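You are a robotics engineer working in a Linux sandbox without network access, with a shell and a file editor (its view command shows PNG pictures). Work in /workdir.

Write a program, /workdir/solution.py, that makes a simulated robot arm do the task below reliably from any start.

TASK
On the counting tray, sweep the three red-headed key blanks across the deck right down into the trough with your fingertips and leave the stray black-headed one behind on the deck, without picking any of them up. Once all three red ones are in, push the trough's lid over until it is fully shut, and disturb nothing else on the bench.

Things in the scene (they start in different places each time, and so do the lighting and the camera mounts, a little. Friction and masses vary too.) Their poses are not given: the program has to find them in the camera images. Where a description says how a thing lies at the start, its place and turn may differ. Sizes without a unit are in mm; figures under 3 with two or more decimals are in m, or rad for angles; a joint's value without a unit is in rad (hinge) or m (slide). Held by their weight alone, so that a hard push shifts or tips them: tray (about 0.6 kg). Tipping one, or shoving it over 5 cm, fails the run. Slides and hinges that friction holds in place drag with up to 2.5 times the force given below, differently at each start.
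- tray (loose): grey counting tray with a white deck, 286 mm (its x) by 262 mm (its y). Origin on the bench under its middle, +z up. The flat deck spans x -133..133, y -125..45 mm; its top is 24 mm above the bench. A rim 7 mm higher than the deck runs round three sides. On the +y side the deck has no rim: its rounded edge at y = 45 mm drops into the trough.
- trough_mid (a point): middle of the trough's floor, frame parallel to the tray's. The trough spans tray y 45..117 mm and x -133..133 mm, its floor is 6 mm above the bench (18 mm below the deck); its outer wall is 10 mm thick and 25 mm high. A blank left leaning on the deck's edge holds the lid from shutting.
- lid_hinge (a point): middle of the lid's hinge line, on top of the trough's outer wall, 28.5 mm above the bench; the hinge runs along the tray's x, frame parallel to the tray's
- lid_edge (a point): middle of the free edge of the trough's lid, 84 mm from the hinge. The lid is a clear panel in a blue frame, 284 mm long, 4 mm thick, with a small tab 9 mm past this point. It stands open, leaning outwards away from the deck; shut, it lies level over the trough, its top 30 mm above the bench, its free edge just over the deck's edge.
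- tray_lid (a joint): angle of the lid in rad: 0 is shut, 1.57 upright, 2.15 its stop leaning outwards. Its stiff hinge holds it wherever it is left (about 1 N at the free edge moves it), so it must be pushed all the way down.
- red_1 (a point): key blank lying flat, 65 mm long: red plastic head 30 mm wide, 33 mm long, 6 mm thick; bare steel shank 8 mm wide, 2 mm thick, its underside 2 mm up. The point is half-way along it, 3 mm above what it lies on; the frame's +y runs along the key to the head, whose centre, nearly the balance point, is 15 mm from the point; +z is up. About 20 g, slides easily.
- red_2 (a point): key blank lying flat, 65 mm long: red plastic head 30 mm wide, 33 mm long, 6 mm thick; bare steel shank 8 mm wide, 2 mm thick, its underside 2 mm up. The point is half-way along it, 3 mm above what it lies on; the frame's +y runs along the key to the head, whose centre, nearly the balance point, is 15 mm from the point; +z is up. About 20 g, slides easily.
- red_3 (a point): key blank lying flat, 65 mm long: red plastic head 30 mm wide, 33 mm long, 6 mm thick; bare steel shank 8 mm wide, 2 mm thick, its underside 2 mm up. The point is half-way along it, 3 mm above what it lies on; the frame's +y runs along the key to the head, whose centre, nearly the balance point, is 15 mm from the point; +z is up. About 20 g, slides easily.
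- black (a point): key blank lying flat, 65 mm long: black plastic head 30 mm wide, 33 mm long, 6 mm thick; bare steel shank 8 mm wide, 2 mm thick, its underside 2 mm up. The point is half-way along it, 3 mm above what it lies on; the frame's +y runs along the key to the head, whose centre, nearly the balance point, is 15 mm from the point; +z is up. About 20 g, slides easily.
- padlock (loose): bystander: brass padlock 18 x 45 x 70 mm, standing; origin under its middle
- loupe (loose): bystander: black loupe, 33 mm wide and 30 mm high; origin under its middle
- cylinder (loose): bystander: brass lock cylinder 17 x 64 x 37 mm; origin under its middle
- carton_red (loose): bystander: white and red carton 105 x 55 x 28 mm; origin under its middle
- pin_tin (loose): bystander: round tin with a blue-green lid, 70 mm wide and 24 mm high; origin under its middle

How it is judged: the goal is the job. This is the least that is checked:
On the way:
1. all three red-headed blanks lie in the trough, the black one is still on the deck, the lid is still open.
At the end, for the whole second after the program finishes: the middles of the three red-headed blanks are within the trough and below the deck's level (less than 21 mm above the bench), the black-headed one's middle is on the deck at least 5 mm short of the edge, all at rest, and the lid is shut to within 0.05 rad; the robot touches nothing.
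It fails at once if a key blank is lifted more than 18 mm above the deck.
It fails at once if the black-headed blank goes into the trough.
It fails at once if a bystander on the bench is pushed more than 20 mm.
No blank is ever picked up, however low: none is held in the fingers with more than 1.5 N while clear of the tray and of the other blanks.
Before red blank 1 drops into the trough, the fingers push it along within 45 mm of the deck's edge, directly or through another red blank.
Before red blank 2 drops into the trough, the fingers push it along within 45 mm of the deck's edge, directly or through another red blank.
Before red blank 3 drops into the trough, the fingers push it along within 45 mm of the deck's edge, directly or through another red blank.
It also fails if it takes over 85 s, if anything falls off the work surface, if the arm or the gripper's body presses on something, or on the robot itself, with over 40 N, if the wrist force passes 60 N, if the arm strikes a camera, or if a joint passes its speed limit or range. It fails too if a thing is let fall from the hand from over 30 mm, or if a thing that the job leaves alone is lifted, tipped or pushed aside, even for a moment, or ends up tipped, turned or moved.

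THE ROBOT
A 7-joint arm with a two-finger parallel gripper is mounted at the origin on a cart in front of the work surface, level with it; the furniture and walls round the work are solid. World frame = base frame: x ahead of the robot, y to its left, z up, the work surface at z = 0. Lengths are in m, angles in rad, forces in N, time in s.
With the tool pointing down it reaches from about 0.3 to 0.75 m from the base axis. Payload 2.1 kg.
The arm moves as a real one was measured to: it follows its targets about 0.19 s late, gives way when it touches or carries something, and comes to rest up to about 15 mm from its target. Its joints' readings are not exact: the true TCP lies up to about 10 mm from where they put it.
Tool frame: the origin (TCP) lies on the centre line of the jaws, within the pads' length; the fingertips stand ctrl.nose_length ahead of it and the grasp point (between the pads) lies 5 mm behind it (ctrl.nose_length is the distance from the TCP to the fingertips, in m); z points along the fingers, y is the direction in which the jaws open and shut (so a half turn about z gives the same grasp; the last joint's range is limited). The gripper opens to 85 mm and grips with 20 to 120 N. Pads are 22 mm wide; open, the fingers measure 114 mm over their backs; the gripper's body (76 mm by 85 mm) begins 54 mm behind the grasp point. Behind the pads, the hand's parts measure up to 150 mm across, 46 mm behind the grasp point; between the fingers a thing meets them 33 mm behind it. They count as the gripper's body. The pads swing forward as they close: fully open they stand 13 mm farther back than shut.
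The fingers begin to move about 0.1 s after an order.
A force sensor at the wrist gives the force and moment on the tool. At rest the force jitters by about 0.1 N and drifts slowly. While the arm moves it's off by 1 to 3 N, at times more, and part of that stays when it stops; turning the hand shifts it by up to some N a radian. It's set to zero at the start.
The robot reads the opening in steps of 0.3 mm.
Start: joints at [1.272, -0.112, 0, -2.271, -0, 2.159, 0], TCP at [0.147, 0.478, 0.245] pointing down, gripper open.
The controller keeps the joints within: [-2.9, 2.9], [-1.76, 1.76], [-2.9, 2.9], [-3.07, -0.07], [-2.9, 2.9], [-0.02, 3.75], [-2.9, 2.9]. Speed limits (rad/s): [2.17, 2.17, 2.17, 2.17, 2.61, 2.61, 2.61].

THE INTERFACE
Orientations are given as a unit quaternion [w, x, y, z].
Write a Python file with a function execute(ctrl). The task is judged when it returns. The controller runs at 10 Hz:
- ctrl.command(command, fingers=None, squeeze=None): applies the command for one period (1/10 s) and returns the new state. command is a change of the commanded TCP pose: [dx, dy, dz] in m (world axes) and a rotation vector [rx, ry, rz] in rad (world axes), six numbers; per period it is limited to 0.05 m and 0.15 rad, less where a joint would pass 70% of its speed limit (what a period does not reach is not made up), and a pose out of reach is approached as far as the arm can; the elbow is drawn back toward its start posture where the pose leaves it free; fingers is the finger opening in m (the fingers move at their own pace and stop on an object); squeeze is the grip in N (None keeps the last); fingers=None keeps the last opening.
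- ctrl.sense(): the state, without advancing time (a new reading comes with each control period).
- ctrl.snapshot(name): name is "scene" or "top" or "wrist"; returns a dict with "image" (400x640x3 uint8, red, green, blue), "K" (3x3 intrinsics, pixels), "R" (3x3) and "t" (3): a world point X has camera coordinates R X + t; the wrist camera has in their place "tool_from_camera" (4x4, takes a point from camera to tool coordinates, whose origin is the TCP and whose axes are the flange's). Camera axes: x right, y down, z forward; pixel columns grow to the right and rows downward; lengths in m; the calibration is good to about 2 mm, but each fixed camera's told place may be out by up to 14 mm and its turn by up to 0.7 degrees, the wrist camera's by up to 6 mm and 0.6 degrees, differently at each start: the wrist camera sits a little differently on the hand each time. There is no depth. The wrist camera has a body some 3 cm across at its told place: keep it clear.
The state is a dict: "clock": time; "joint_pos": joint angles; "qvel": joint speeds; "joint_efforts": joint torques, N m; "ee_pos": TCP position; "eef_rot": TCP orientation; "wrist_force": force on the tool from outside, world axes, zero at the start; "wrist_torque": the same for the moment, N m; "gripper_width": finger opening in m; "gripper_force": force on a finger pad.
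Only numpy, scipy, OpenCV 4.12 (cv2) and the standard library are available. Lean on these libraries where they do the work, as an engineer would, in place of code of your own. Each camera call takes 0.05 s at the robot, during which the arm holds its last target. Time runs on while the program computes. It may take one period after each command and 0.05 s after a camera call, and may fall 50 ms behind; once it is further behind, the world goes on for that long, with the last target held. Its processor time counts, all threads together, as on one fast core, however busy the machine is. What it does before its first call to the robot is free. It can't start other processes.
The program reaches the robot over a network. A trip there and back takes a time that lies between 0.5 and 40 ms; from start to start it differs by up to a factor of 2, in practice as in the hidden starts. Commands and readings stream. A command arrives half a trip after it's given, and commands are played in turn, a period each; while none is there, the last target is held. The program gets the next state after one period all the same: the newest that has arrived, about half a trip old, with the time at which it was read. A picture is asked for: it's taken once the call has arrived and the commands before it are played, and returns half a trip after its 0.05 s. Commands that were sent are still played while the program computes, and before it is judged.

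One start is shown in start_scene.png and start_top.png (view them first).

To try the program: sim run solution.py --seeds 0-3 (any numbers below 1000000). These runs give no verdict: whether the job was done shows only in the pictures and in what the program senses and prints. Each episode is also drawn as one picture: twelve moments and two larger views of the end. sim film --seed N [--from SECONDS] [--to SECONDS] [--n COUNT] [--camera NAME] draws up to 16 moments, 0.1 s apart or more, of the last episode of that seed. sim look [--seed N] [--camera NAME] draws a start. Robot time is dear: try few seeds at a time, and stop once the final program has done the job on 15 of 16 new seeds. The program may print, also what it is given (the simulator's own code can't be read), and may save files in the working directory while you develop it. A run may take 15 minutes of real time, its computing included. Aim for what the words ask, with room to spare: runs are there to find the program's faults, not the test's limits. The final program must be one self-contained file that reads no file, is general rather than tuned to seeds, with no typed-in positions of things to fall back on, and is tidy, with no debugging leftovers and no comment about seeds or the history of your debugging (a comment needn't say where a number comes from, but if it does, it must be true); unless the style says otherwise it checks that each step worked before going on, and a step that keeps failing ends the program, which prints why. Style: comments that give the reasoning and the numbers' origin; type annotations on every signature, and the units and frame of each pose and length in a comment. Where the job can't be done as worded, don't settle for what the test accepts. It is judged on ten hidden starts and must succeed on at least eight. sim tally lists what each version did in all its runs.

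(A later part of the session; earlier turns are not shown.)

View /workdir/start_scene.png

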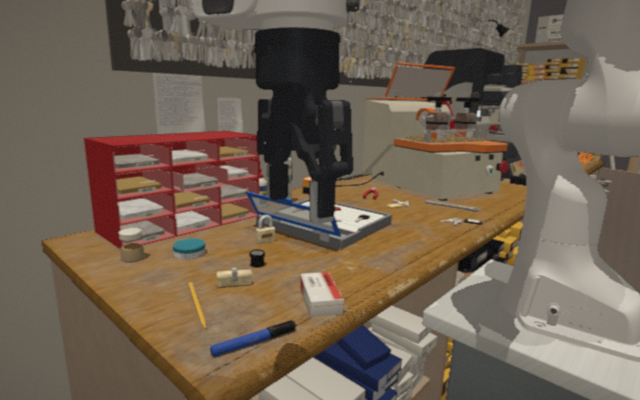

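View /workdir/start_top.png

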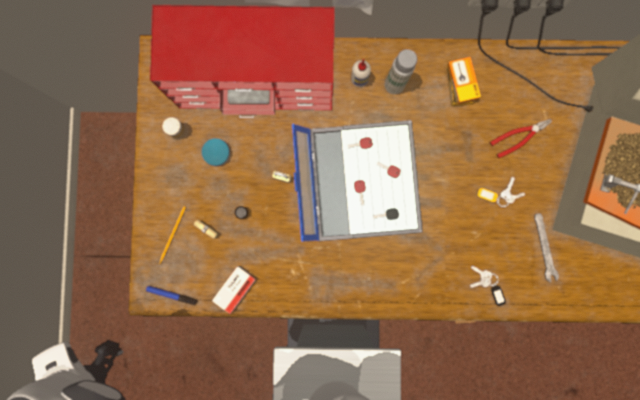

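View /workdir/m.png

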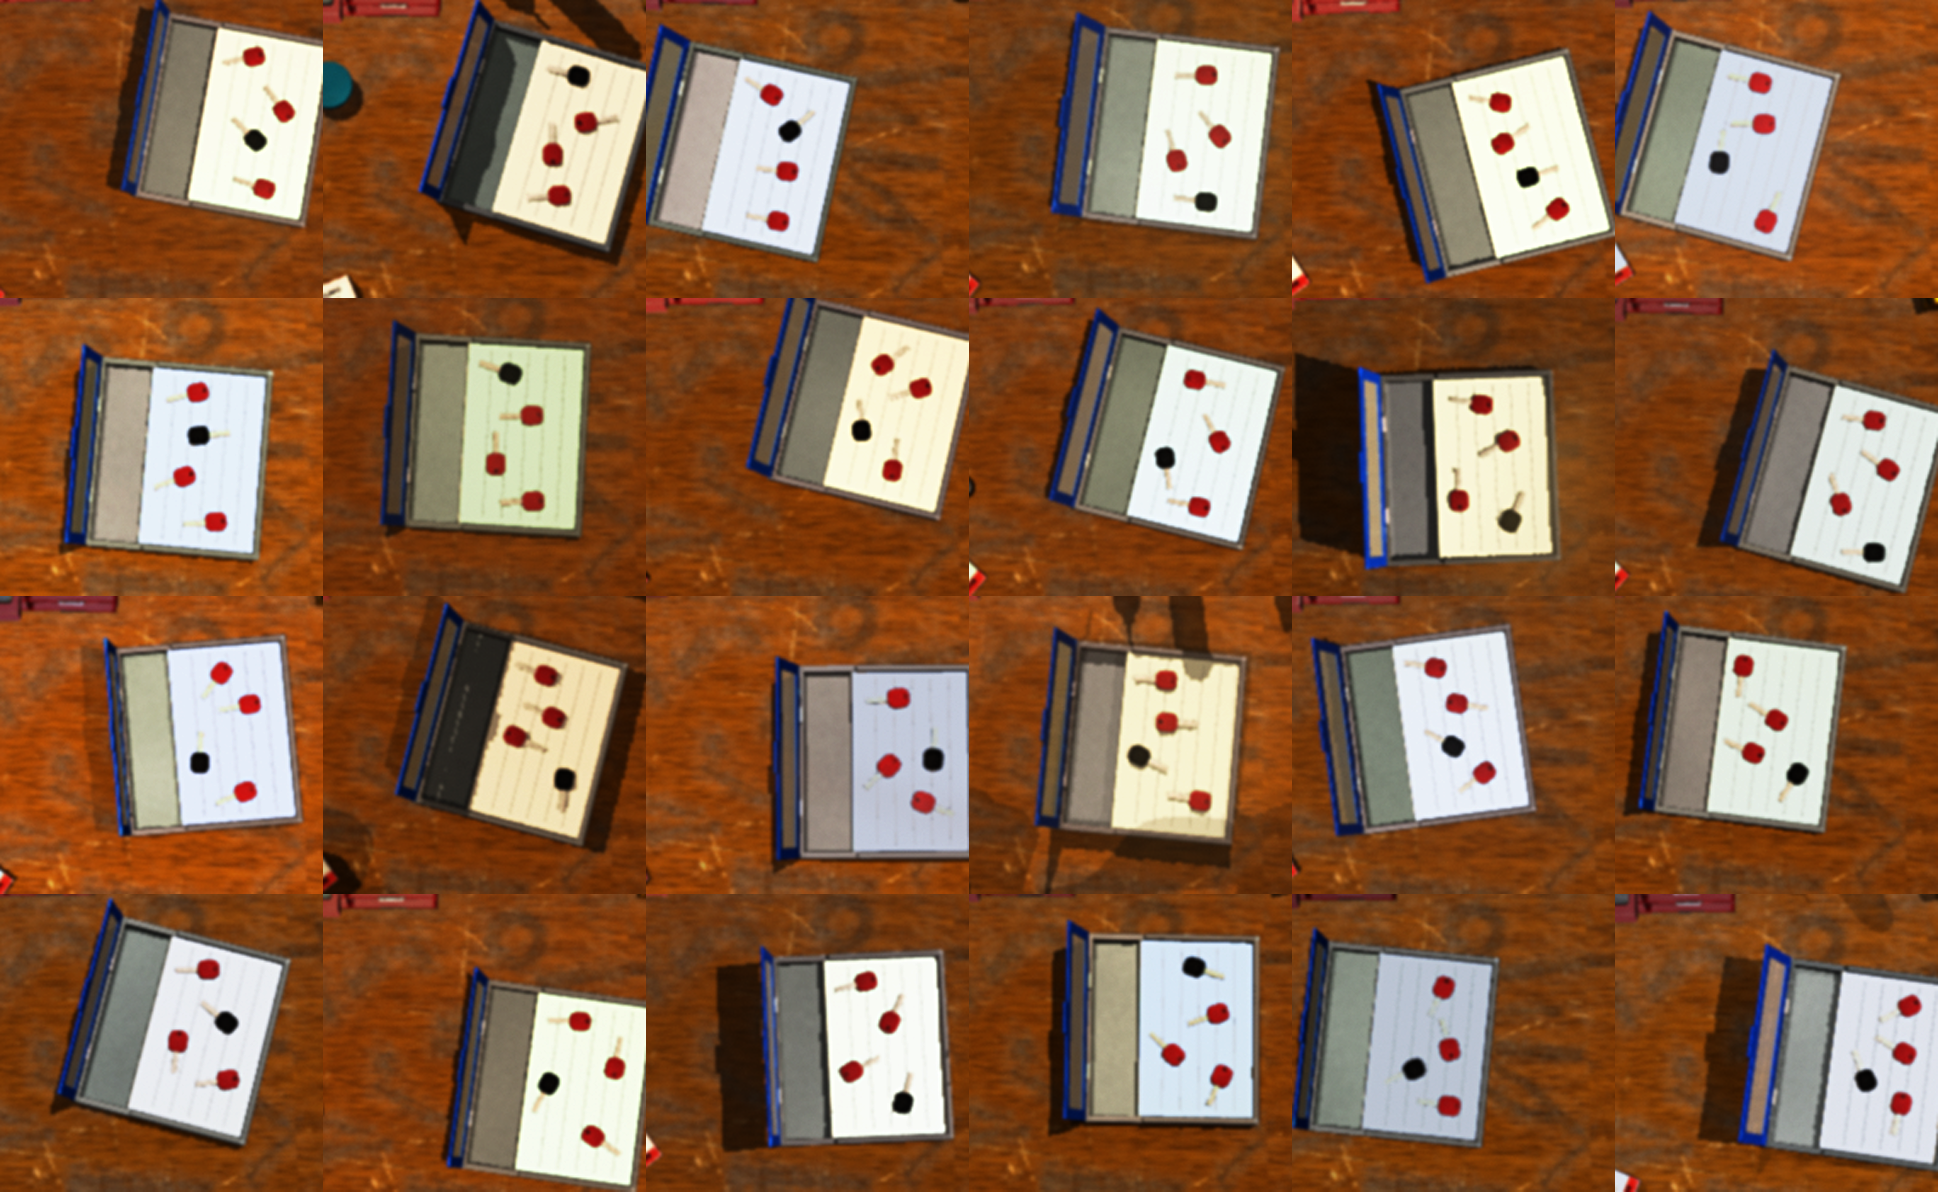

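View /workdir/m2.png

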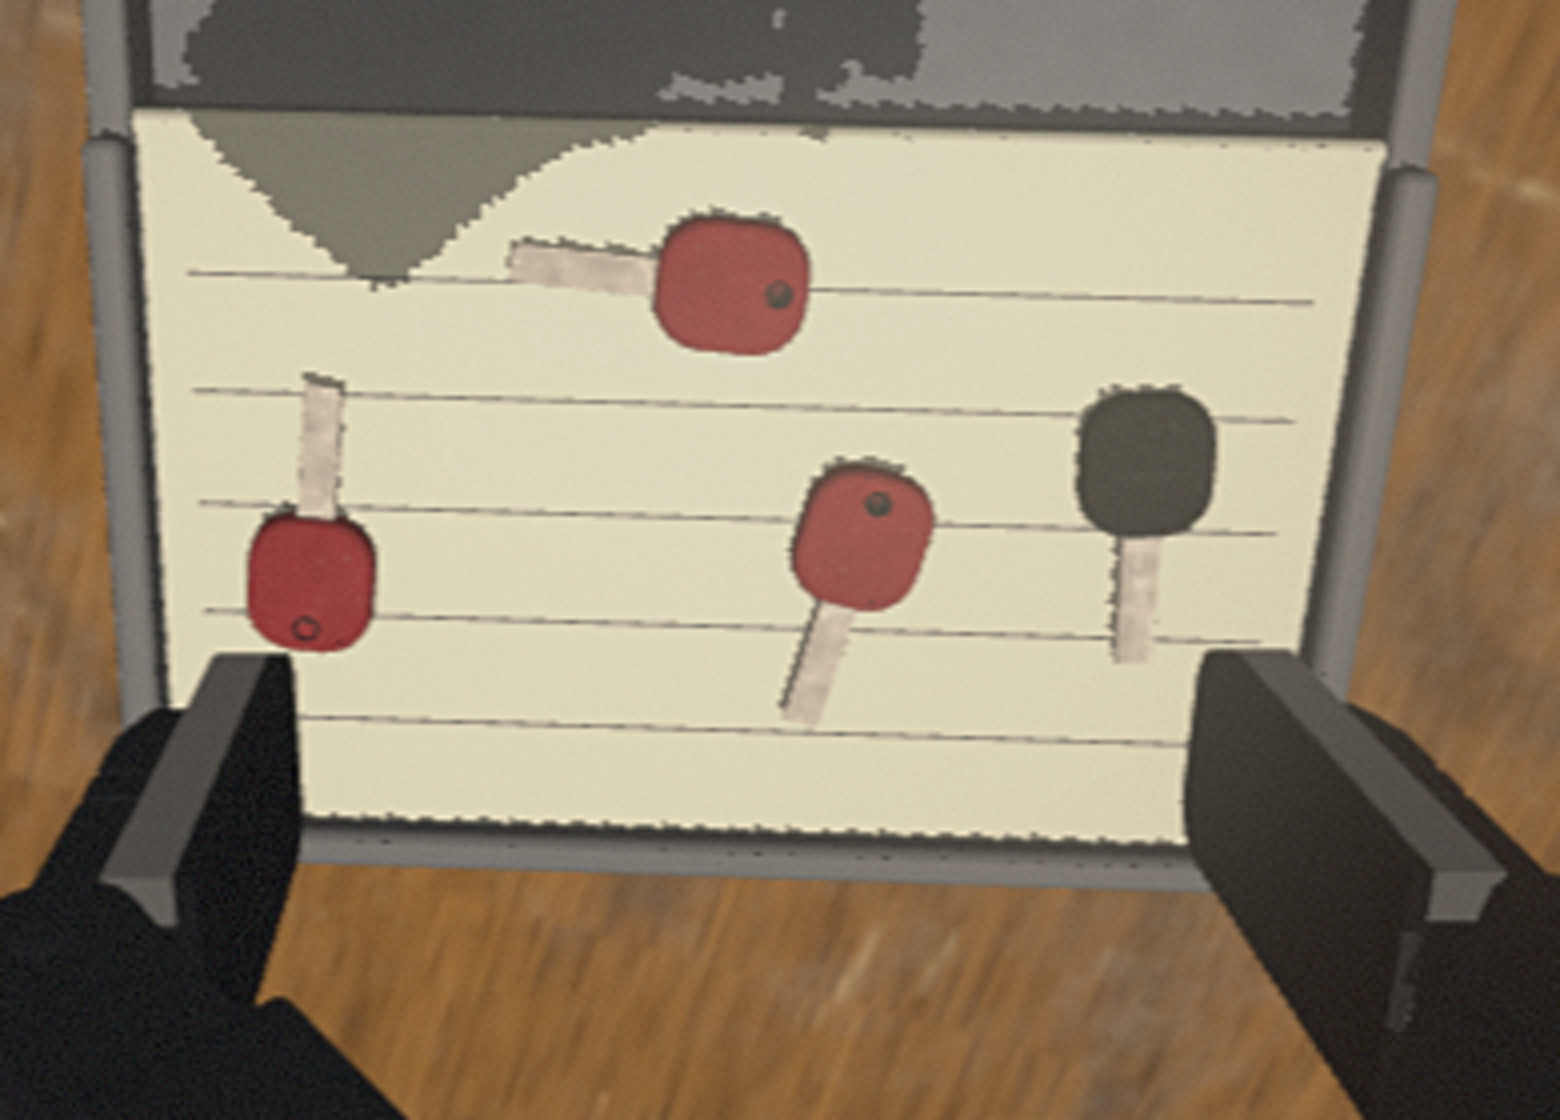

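```bash
cd /workdir; python3 - <<'E'
s=open('probe.py').read()
s=s[:s.index("    st={'p'")]
s+='''    st={'p':s['ee_pos'].copy(),'R':rot(s),'c':s['ee_pos'].copy(),'b':np.zeros(3),'k':0.0}
    hist=[s['ee_pos'].copy()]*3
    def step(p,R,f=None):
        c_=p+st['b']
        s=ctrl.command([*(c_-st['c']),*(R*st['R'].inv()).as_rotvec()],fingers=f); st['p']=p.copy(); st['R']=R; st['c']=c_
        hist.append(p.copy()); e=hist[-3]-s['ee_pos']; st['b']=st['b']+st['k']*e
        log.append((p.copy(),c_,e,s)); return s
    def move(p,R,T,f=None,hold=5,sn=()):
        p0,R0=st['p'],st['R']; n=int(T*10); rv=(R*R0.inv()).as_rotvec()
        for i in range(1,n+1):
            u=i/n; u=u*u*(3-2*u); step(p0+(p-p0)*u,Rot.from_rotvec(rv*u)*R0,f)
            if i in sn: snap('wrist')
        for i in range(hold): s=step(p,R,f)
    D=lambda yaw:Rot.from_euler('z',yaw)*Rot.from_euler('x',np.pi)
    move(np.array([.42,.25,.26]),D(0),1.6,hold=0)
    R=D(a-np.pi/2)
    move(W(0,-0.02,0.22),R,1.8,hold=4,sn=(6,12)); snap('wrist')
    move(W(0,-0.05,0.17),R,0.7,hold=4); snap('wrist')
    move(W(0,-0.02,0.15),R,0.6,0.017,hold=4); snap('wrist')
    h=int(abs(shots[0]['t'][0])*1e6)
    st['k']=[0.25,0.35,0.45][h%3]
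    x=[-0.09,0,0.09,0.04][(h//3)%4]
    move(W(x,-0.1,0.075),R,1,hold=6)
    move(W(x,-0.1,0.06),R,.8,hold=4); n0=len(log)
    move(W(x,0.04,0.06),R,3,hold=4)
    print(st['k'],x); 
    for i in range(3): print(np.round([Rt.inv().apply(l[2])[i]*1000 for l in log[n0-20:]],1).tolist())
    print(np.round([l[3]['wrist_force'][2] for l in log[n0-20:]],1).tolist())
    pickle.dump((shots,log,c,a),open(f'd/o_{h}.pkl','wb'))
'''
open('probe2.py','w').write(s)
E
sim run probe2.py --seeds 11,17,20,23,25,32; python3 -c "
import pickle,cv2,numpy as np,glob
ims=[pickle.load(open(f,'rb'))[0][i]['image'][...,::-1] for f in sorted(glob.glob('d/o_*')) for i in (4,5)]
cv2.imwrite('m.png',np.vstack([np.hstack(ims[i:i+3]) for i in range(0,12,3)]))"
```

View /workdir/m.png

```text
seed 11: ran (13.83 s)
  peaks (forces smoothed over 0.04 s; joint_speed as a share of its limit): {'wrist_N': 1.87, 'joint_speed': 0.29}
  printed:
    168.06539916992188 260.80218505859375 -0.2795221922214086
    0.35 0.04
    [5.4, 2.6, -0.5, -4.2, -7.4, -9.2, -10.1, -10.1, -10.2, -10.4, -9.0, -5.8, -1.7, 1.8, 4.4, 6.2, 7.1, 7.1, 6.8, 6.7, 6.6, 6.2, 4.8, 2.6, 0.3, -1.8, -3.2, -3.8, -4.2, -4.7, -5.2, -5.7, -6.1, -6.4, -5.7, -4.0, -2.0, -0.1, 1.6, 2.7, 3.1, 3.3, 3.6, 3.9, 4.3, 4.6, 4.9, 5.2, 5.2, 4.5, 3.0, 1.3, -0.3, -1.5]
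    [2.5, 2.6, 2.0, 1.3, 0.1, -1.9, -3.1, -3.2, -2.3, -0.8, 0.5, 1.2, 1.2, 0.6, -0.3, -1.2, -2.0, -2.4, -2.4, -2.1, -1.8, -1.4, -0.9, -0.3, 0.2, 0.6, 1.0, 1.5, 2.0, 2.3, 2.0, 1.1, 0.0, -0.9, -1.4, -1.5, -1.1, -0.6, 0.0, 0.5, 0.7, 0.7, 0.6, 0.5, 0.4, 0.4, 0.5, 0.8, 1.0, 1.1, 1.0, 0.8, 0.5, 0.3]
    [-1.8, 0.1, 2.5, 5.3, 7.0, 6.4, 5.9, 5.9, 5.3, 3.8, 1.8, -0.4, -2.3, -3.4, -3.6, -3.6, -3.9, -4.3, -4.3, -4.2, -3.5, -2.3, -1.0, 0.3, 1.3, 2.1, 2.5, 2.5, 2.6, 2.6, 2.6, 2.7, 2.7, 2.8, 2.9, 2.7, 1.9, 0.7, -0.6, -1.7, -2.3, -2.4, -2.4, -2.4, -2.4, -2.4, -2.4, -2.4, -2.5, -2.6, -2.3, -1.5, -0.4, 0.7]
    [-0.5, -1.5, -0.8, -1.0, -0.2, 0.1, 0.2, -0.3, -0.3, 0.0, 0.5, -0.1, 0.4, -0.5, 0.5, -0.1, 0.1, 0.6, 0.2, 0.4, 0.7, 0.3, 0.2, -0.6, -0.1, 0.1, -0.3, 0.7, 0.2, 0.7, -0.3, -0.3, 0.2, -0.3, 0.4, -0.7, 0.3, -0.2, -0.2, -0.3, 0.7, 0.1, -0.3, -0.3, 0.4, 0.0, 0.5, -0.1, 0.9, 0.9, 0.3, -0.0, 0.4, 0.3]
seed 17: ran (13.9 s, 0.08 s of it while the program computed)
  peaks (forces smoothed over 0.04 s; joint_speed as a share of its limit): {'wrist_N': 1.53, 'joint_speed': 0.28}
  printed:
    165.39161682128906 259.730224609375 -0.07982998472983382
    0.25 -0.09
    [-3.3, -1.9, -0.4, 1.3, 2.1, 1.3, 0.4, -0.1, -0.1, 0.1, 0.7, 1.6, 2.4, 3.0, 3.2, 3.2, 3.3, 3.5, 3.6, 3.6, 3.6, 3.4, 2.7, 1.7, 0.5, -0.4, -1.1, -1.8, -2.7, -3.7, -4.8, -5.9, -6.4, -6.0, -4.9, -3.5, -2.2, -1.2, -0.5, -0.0, 0.3, 0.5, 0.6, 0.7, 0.8, 0.9, 1.1, 1.2, 1.4, 1.5, 1.6, 1.6, 1.6, 1.6]
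    [0.2, 0.5, 0.2, 0.0, -0.0, -0.6, -1.2, -1.5, -1.4, -1.2, -1.0, -1.0, -0.9, -0.9, -0.8, -0.6, -0.5, -0.4, -0.5, -0.6, -0.7, -0.9, -0.8, -0.4, 0.1, 0.6, 1.4, 2.2, 3.0, 3.5, 3.8, 3.4, 2.4, 1.1, -0.2, -1.0, -1.4, -1.4, -1.2, -0.9, -0.5, -0.3, -0.1, 0.1, 0.1, 0.2, 0.2, 0.3, 0.4, 0.5, 0.5, 0.2, -0.1, -0.3]
    [5.1, 4.9, 4.0, 3.2, 1.9, -0.2, -1.8, -2.6, -2.7, -2.5, -2.8, -3.9, -5.4, -6.7, -6.9, -6.0, -4.1, -1.6, 0.7, 2.0, 2.6, 2.6, 2.3, 1.8, 1.5, 1.3, 1.3, 1.3, 1.4, 1.4, 1.4, 1.5, 1.9, 2.8, 3.8, 4.1, 3.7, 2.8, 1.6, 0.5, -0.5, -1.1, -1.3, -1.3, -1.3, -1.4, -1.3, -1.4, -1.4, -1.4, -1.4, -1.4, -1.4, -1.4]
    [-0.6, 0.2, -0.4, -0.7, -0.2, -0.1, -0.0, 0.2, 0.1, 0.5, 0.6, -0.4, 0.1, 0.3, -0.4, 0.0, 0.5, 0.1, -0.1, 0.1, 0.1, 0.4, 0.2, 0.5, 0.1, -0.1, 0.7, 0.7, -0.3, 0.3, -0.1, 0.6, -0.4, 0.9, -0.5, -0.2, 0.6, -0.3, -0.0, -0.2, -0.2, -0.9, 1.0, 0.2, 0.0, 0.2, 0.2, 0.3, 0.4, 0.1, 0.2, 0.1, 0.2, 0.1]
seed 20: ran (13.83 s)
  peaks (forces smoothed over 0.04 s; joint_speed as a share of its limit): {'wrist_N': 1.76, 'joint_speed': 0.25}
  printed:
    262.5769958496094 164.43899536132812 0.01960533057899827
    0.25 0.04
    [6.9, 4.5, 1.9, -1.3, -4.6, -6.9, -8.3, -8.8, -8.7, -8.6, -8.5, -8.4, -7.5, -5.4, -3.2, -1.2, 0.3, 1.3, 1.6, 1.7, 1.6, 1.5, 1.4, 1.0, 0.3, -0.5, -1.1, -1.3, -1.3, -1.1, -0.9, -0.7, -0.7, -0.6, -0.5, -0.2, 0.1, 0.4, 0.5, 0.7, 0.7, 0.6, 0.6, 0.5, 0.4, 0.3, 0.3, 0.3, 0.3, 0.3, 0.3, 0.3, 0.3, 0.3]
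    [-2.7, -1.5, -0.4, 1.1, 2.1, 1.7, 1.2, 0.9, 1.0, 1.4, 1.9, 2.3, 2.2, 1.5, 0.7, -0.1, -0.8, -1.2, -1.4, -1.4, -1.4, -1.4, -1.3, -0.9, -0.5, -0.0, 0.6, 1.2, 1.7, 2.0, 1.8, 1.1, 0.0, -1.0, -1.6, -1.7, -1.5, -1.1, -0.6, -0.2, 0.0, 0.2, 0.2, 0.2, 0.2, 0.2, 0.2, 0.3, 0.4, 0.5, 0.6, 0.5, 0.4, 0.3]
    [-3.6, -1.5, 1.4, 4.9, 7.2, 7.2, 6.5, 6.3, 6.4, 6.3, 5.4, 3.6, 1.6, 0.1, -0.9, -1.4, -1.4, -0.9, -0.5, -0.4, -0.4, -0.3, -0.3, -0.3, -0.2, -0.1, 0.2, 0.6, 0.8, 0.9, 0.9, 0.7, 0.4, 0.1, -0.1, -0.3, -0.4, -0.4, -0.4, -0.3, -0.3, -0.2, -0.1, -0.1, -0.1, -0.1, -0.1, -0.1, -0.1, -0.1, -0.1, -0.1, -0.1, -0.1]
    [0.1, -1.4, -0.1, -0.6, -0.7, -0.3, 0.4, 0.1, 0.1, 0.1, 0.3, 0.2, 0.2, -0.3, 0.1, -0.3, -0.0, 0.0, -0.0, -0.1, 0.0, 0.2, 0.5, 0.3, -0.0, 0.3, 0.2, -0.1, -0.1, -0.9, -0.2, -0.1, 0.1, -0.4, -0.2, 0.5, 0.1, 0.0, -0.4, 0.1, 0.7, 0.4, -0.2, 0.6, 0.1, -0.3, -0.1, -0.5, 0.1, -0.1, -0.3, -0.1, 0.0, -0.1]
seed 23: ran (13.82 s)
  peaks (forces smoothed over 0.04 s; joint_speed as a share of its limit): {'wrist_N': 1.99, 'joint_speed': 0.28}
  printed:
    162.49887084960938 259.99822998046875 -0.24497859603810035
    0.45 -0.09
    [-3.7, -0.2, 3.1, 6.1, 7.2, 6.2, 5.6, 5.0, 4.3, 3.9, 3.5, 2.5, 1.1, -0.4, -1.8, -2.8, -3.3, -3.7, -3.8, -3.7, -3.6, -3.5, -3.7, -4.1, -3.8, -2.6, -0.7, 1.3, 3.0, 3.9, 3.9, 3.1, 2.3, 1.6, 1.0, 0.4, -0.1, -0.5, -0.8, -1.0, -1.1, -1.0, -0.5, 0.1, 0.7, 1.1, 1.3, 1.5, 1.6, 1.7, 1.7, 1.7, 1.7, 1.7]
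    [1.0, 1.3, 0.5, -0.3, -1.0, -2.4, -3.6, -4.0, -3.4, -2.2, -0.4, 1.3, 2.5, 2.9, 2.4, 1.4, 0.2, -0.7, -1.1, -1.0, -0.4, 0.3, 1.0, 1.7, 1.8, 1.5, 1.1, 0.5, 0.1, -0.1, -0.3, -0.7, -1.1, -1.5, -1.5, -1.2, -0.5, 0.3, 0.9, 1.2, 1.2, 0.8, 0.3, -0.2, -0.5, -0.5, -0.2, 0.3, 0.8, 1.1, 1.2, 0.8, 0.3, -0.2]
    [6.1, 3.7, 0.3, -3.0, -5.7, -7.8, -8.0, -8.1, -7.4, -5.0, -1.8, 1.2, 3.5, 4.8, 5.1, 4.3, 2.8, 2.0, 2.1, 2.1, 2.1, 2.1, 1.6, 0.9, 0.1, -0.4, -0.8, -1.1, -1.2, -1.2, -1.1, -1.1, -1.1, -1.1, -1.1, -1.1, -1.1, -1.1, -1.2, -1.2, -1.2, -1.1, -0.8, -0.4, -0.2, -0.0, -0.1, -0.1, -0.1, -0.1, -0.1, -0.1, -0.2, -0.2]
    [0.1, -0.8, -1.3, -0.5, 0.3, 0.4, -0.1, 0.2, 0.2, 0.2, -0.3, 0.2, 0.1, -0.2, -0.4, -0.2, -0.1, 0.2, -0.3, -0.3, 0.1, -0.1, -0.2, 0.0, -0.4, 0.1, -0.5, 0.6, -0.1, -0.1, 0.5, -0.4, -0.3, 0.3, -0.7, 0.3, -0.9, -0.8, -0.1, -0.7, 0.1, 0.5, -0.4, 0.9, -0.1, 0.0, 0.3, -0.1, 0.1, -0.3, 0.2, 0.1, 0.1, 0.1]
seed 25: ran (13.86 s)
  peaks (forces smoothed over 0.04 s; joint_speed as a share of its limit): {'wrist_N': 1.87, 'joint_speed': 0.25}
  printed:
    165.00816345214844 255.91940307617188 -0.07130746976741698
    0.45 -0.09
    [-1.2, 1.1, 2.9, 4.2, 4.2, 3.3, 2.3, 1.5, 1.0, 0.4, 0.1, 0.4, 0.6, 0.3, -0.1, -0.3, -0.3, -0.2, -0.0, 0.2, 0.2, 0.1, -0.8, -2.2, -4.0, -6.2, -7.8, -8.1, -6.0, -1.9, 2.9, 6.8, 8.5, 7.9, 6.1, 4.5, 3.1, 1.7, -0.1, -1.6, -2.7, -3.7, -4.5, -5.2, -5.3, -4.0, -2.0, 0.2, 2.1, 3.1, 3.0, 2.5, 2.2, 2.1]
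    [0.1, 1.3, 1.6, 1.8, 1.5, -0.2, -2.2, -3.6, -3.9, -3.2, -1.8, -0.4, 0.7, 1.5, 1.8, 1.5, 0.9, 0.1, -0.5, -0.9, -1.0, -0.7, -0.1, 1.0, 2.0, 3.0, 3.7, 3.9, 3.1, 1.5, -0.3, -2.1, -3.4, -3.8, -3.4, -2.5, -1.2, 0.1, 1.2, 1.9, 1.8, 1.3, 0.6, -0.1, -0.6, -0.7, -0.6, -0.1, 0.4, 0.9, 1.1, 0.7, 0.2, -0.4]
    [2.1, 1.8, 1.4, 1.6, 1.7, 1.4, 1.0, 0.5, 0.0, -0.4, -1.5, -3.3, -5.7, -7.7, -7.8, -5.9, -2.4, 1.8, 5.4, 7.2, 7.4, 7.2, 6.7, 5.5, 3.4, 0.6, -2.0, -3.8, -4.2, -3.3, -2.0, -0.6, 0.3, 0.6, 0.6, 0.5, 0.4, 0.3, -0.1, -0.4, -0.4, -0.5, -0.5, -0.5, -0.2, 0.5, 1.3, 1.6, 1.5, 0.8, -0.2, -1.1, -1.5, -1.5]
    [0.4, -0.5, -0.1, -0.1, -0.3, 0.0, -0.0, 0.4, 0.5, 0.3, 0.6, -0.0, 0.6, 0.3, 0.8, 0.9, -0.4, 0.6, -0.2, -0.1, 0.2, 0.2, 0.4, -0.9, -0.2, -0.5, -0.4, 0.1, 0.8, -0.5, -0.1, 0.3, 0.3, -0.3, 0.5, 0.9, 1.5, 0.2, -0.3, 0.4, 0.3, 0.2, 1.0, 0.6, 0.8, 1.0, 0.3, 0.2, -0.3, -0.2, 0.2, -0.3, 0.1, 0.5]
seed 32: ran (13.82 s)
  peaks (forces smoothed over 0.04 s; joint_speed as a share of its limit): {'wrist_N': 1.29, 'joint_speed': 0.35}
  printed:
    167.400634765625 261.22540283203125 -0.10711526852018594
    0.25 0
    [0.7, 0.7, 0.7, 1.0, 1.0, 0.8, 0.8, 0.8, 0.9, 0.8, 0.7, 0.8, 0.6, 0.4, 0.1, -0.1, -0.2, -0.1, 0.0, 0.1, 0.2, 0.2, 0.2, 0.2, 0.2, 0.3, 0.3, 0.4, 0.5, 0.6, 0.5, 0.2, -0.1, -0.3, -0.5, -0.4, -0.3, -0.0, 0.3, 0.5, 0.7, 0.8, 0.7, 0.5, 0.3, -0.1, -0.4, -0.8, -1.0, -1.1, -1.2, -1.1, -1.1, -1.1]
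    [-1.1, -0.7, -0.1, 1.0, 1.3, 0.2, -1.0, -1.6, -1.7, -1.5, -1.1, -0.8, -0.6, -0.5, -0.5, -0.5, -0.4, -0.4, -0.3, -0.2, -0.2, -0.3, -0.3, -0.2, -0.0, 0.3, 0.8, 1.5, 2.1, 2.4, 2.0, 1.1, -0.0, -0.9, -1.5, -1.6, -1.3, -0.9, -0.5, -0.1, 0.1, 0.3, 0.3, 0.3, 0.3, 0.4, 0.4, 0.4, 0.5, 0.4, 0.4, 0.2, 0.1, 0.1]
    [0.1, 1.1, 2.0, 3.3, 3.8, 3.8, 3.8, 3.9, 3.9, 3.9, 3.3, 1.6, -0.8, -3.6, -6.1, -7.2, -6.7, -4.9, -2.6, -0.7, 0.7, 1.4, 1.7, 1.7, 1.7, 1.8, 1.8, 1.9, 1.9, 1.9, 1.6, 1.2, 0.7, 0.2, -0.3, -0.8, -1.3, -1.7, -2.1, -2.3, -2.2, -1.8, -1.2, -0.6, -0.0, 0.4, 0.7, 0.8, 0.9, 0.8, 0.8, 0.7, 0.7, 0.7]
    [-0.2, -0.8, 0.0, -0.4, -0.1, -0.2, 0.3, -0.1, -0.1, 0.0, 0.3, -0.0, 0.0, 0.0, 0.4, 0.2, 0.4, 0.3, 0.3, 0.1, 0.2, 0.1, -0.2, -0.5, -0.5, 0.2, 0.2, -0.0, -0.3, 0.2, 0.1, 0.5, -0.3, -0.7, -1.1, -0.2, -0.0, -0.4, 0.5, 0.1, -0.1, 0.7, -0.3, -0.7, -0.1, -0.4, -0.4, -0.2, -0.4, 0.2, 0.5, 0.1, 0.1, 0.1]
seed 11 drawn, picture: /workdir/pics/film_8_11.png
seed 17 drawn, picture: /workdir/pics/film_8_17.png
seed 20 drawn, picture: /workdir/pics/film_8_20.png
seed 23 drawn, picture: /workdir/pics/film_8_23.png
seed 25 drawn, picture: /workdir/pics/film_8_25.png
seed 32 drawn, picture: /workdir/pics/film_8_32.png
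6 run
```

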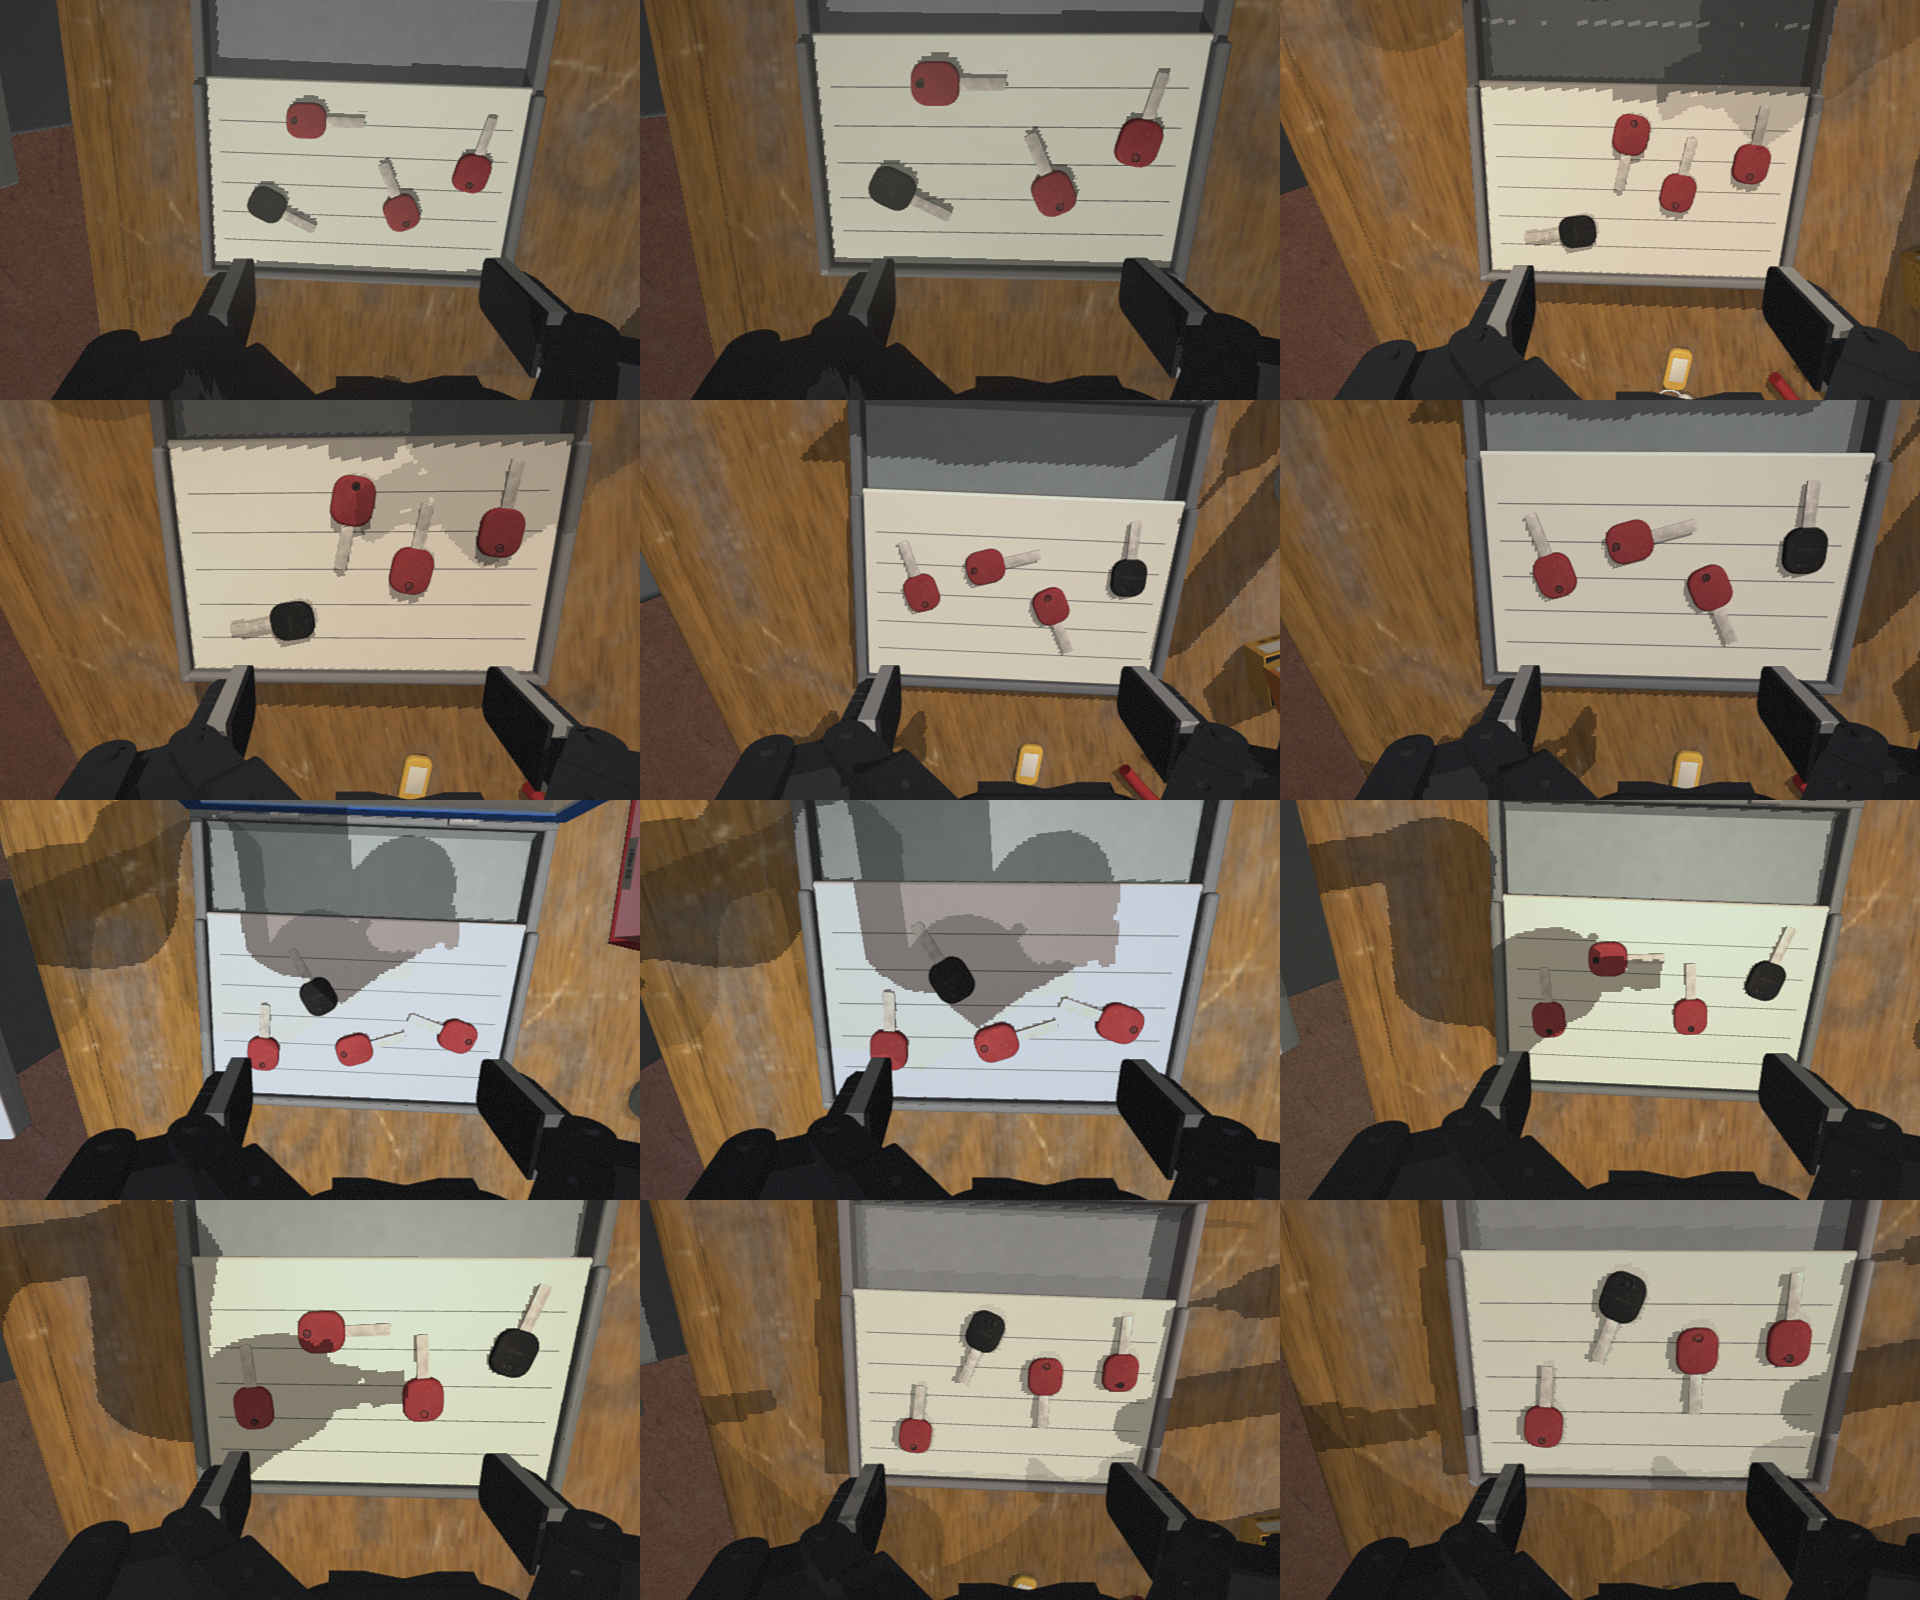

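```bash
cd /workdir; cat > kin.py <<'E'
import numpy as np,cv2
from scipy.spatial.transform import Rotation as Rot
DH=[(0,.333,0),(0,0,-np.pi/2),(0,.316,np.pi/2),(.0825,0,np.pi/2),(-.0825,.384,-np.pi/2),(0,0,np.pi/2),(.088,0,np.pi/2)]
def fk(q,tcp=None):
    T=np.eye(4);ax=[];o=[]
    for (a,d,al),t in zip(DH,q):
        ca,sa,c,s=np.cos(al),np.sin(al),np.cos(t),np.sin(t)
        T=T@np.array([[c,-s,0,a],[s*ca,c*ca,-sa,-d*sa],[s*sa,c*sa,ca,d*ca],[0,0,0,1]]);ax.append(T[:3,2]);o.append(T[:3,3])
    if tcp is None: return T
    ax=np.array(ax);return np.vstack([np.cross(ax,tcp-np.array(o)).T,ax.T])
def rot(s): q=s['eef_rot']; return Rot.from_quat([*q[1:],q[0]])
def plot(series,w=900,h=170,lim=None,title=''):
    im=np.full((h,w,3),255,np.uint8); cols=[(255,0,0),(0,0,255),(0,150,0),(0,0,0),(200,0,200)]
    lim=lim or max(np.abs(s).max() for s in series)
    cv2.line(im,(0,h//2),(w,h//2),(200,200,200)); cv2.rectangle(im,(0,0),(w-1,h-1),(0,0,0))
    for k in range(0,len(series[0]),10): x=int(k*w/len(series[0])); cv2.line(im,(x,0),(x,h),(230,230,230))
    for s,c in zip(series,cols):
        cv2.polylines(im,[np.c_[np.arange(len(s))*w/len(s),h/2-np.clip(s/lim,-1,1)*h/2].astype(np.int32)],False,c,1,cv2.LINE_AA)
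    cv2.putText(im,f'{title} +-{lim:.3g}',(5,14),0,.45,(0,0,0)); return im
E
cat > idn.py <<'E'
import pickle,glob
from kin import *
np.set_printoptions(precision=4,suppress=True,linewidth=160)
cols=[]
for f in sorted(glob.glob('d/o_*')):
    shots,log,c,a=pickle.load(open(f,'rb'))
    R=Rot.from_euler('z',a-np.pi/2)*Rot.from_euler('x',np.pi)
    s=log[50][3];T=fk(s['joint_pos']); print(T[:3,:3].T@(s['ee_pos']-T[:3,3]), s['clock'])
    E=[];V=[];Js=[];X=[]
    for i in range(36,len(log)):
        s=log[i][3];J=fk(s['joint_pos'],s['ee_pos'])
        e=np.r_[log[i][1]-s['ee_pos'],(R*rot(s).inv()).as_rotvec()]
        E.append(np.linalg.pinv(J)@e);V.append(s['qvel']);Js.append(J);X.append(e)
    E=np.array(E);V=np.array(V)
    for j in range(7):
        m=np.abs(V[:,j])>0.008
        A=np.c_[V[m,j],np.sign(V[m,j]),np.ones(m.sum())]
        if m.sum()>5:
            x=np.linalg.lstsq(A,E[m,j],rcond=None)[0]; print(j+1,x,m.sum(),np.std(A@x-E[m,j]).round(4))
    cols.append(np.vstack([plot([E[:,j]-0.2*V[:,j],V[:,j]*.2],w=630,lim=.03,title=f'j{j+1}') for j in range(7)]))
cv2.imwrite('m.png',np.hstack(cols[:3]))
E
python3 idn.py
```

View /workdir/m.png

```text
[-0.     -0.      0.2664] 5.4583
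1 [0.1164 0.0097 0.0085] 74 0.0074
2 [ 0.2511  0.0168 -0.0113] 53 0.0164
3 [ 0.0379 -0.0005 -0.0005] 76 0.0075
4 [ 0.2265  0.023  -0.0034] 52 0.0129
5 [0.3197 0.0223 0.0045] 33 0.0045
6 [0.1621 0.0113 0.0113] 49 0.0072
7 [ 0.2697  0.0174 -0.0022] 42 0.0086
[-0.      0.      0.2664] 5.4583
1 [0.1212 0.0061 0.0082] 76 0.0044
2 [ 0.194   0.0209 -0.0129] 38 0.0156
3 [ 0.0462  0.0052 -0.0064] 72 0.0038
4 [ 0.2704  0.0145 -0.0001] 41 0.0121
5 [0.1598 0.0308 0.0053] 15 0.0012
6 [0.1917 0.0108 0.0108] 37 0.0107
7 [0.1843 0.0241 0.0037] 49 0.0112
[-0.      0.      0.2664] 5.4583
1 [0.146  0.0088 0.0094] 73 0.0067
2 [ 0.2415  0.0177 -0.0092] 49 0.0153
3 [ 0.0679 -0.0015 -0.0015] 77 0.0072
4 [ 0.2462  0.0202 -0.0001] 48 0.0142
5 [-0.0819  0.0308  0.0119] 17 0.0008
6 [0.1614 0.0103 0.0103] 32 0.0093
7 [0.2469 0.0195 0.0012] 41 0.0083
[-0.      0.      0.2664] 5.45
1 [0.1194 0.0099 0.007 ] 72 0.0055
2 [0.1161 0.0061 0.0061] 43 0.0091
3 [0.0667 0.     0.    ] 68 0.006
4 [0.2201 0.0123 0.0064] 36 0.0047
5 [0.1922 0.0151 0.0151] 13 0.0024
6 [0.1956 0.0112 0.0112] 37 0.0091
7 [ 0.2286  0.0206 -0.0008] 43 0.0093
[-0.     -0.      0.2664] 5.5333
1 [0.126  0.003  0.0052] 73 0.005
2 [ 0.1349  0.022  -0.0129] 36 0.0091
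3 [ 0.0779  0.0062 -0.0058] 73 0.007
4 [ 0.2497  0.0137 -0.0019] 41 0.0113
5 [0.2408 0.0137 0.0137] 8 0.0024
6 [0.1869 0.0117 0.0117] 35 0.0114
7 [ 0.1792  0.0223 -0.003 ] 48 0.0081
[-0.     -0.      0.2664] 5.4833
1 [0.1237 0.0037 0.0049] 74 0.0055
2 [ 0.1989  0.0167 -0.0123] 41 0.011
3 [ 0.0249  0.0091 -0.0059] 73 0.0063
4 [ 0.2229  0.0103 -0.0082] 41 0.0116
5 [0.1561 0.0166 0.0166] 6 0.0017
6 [0.2068 0.0157 0.0037] 41 0.0103
7 [ 0.184   0.0234 -0.002 ] 48 0.0093
```

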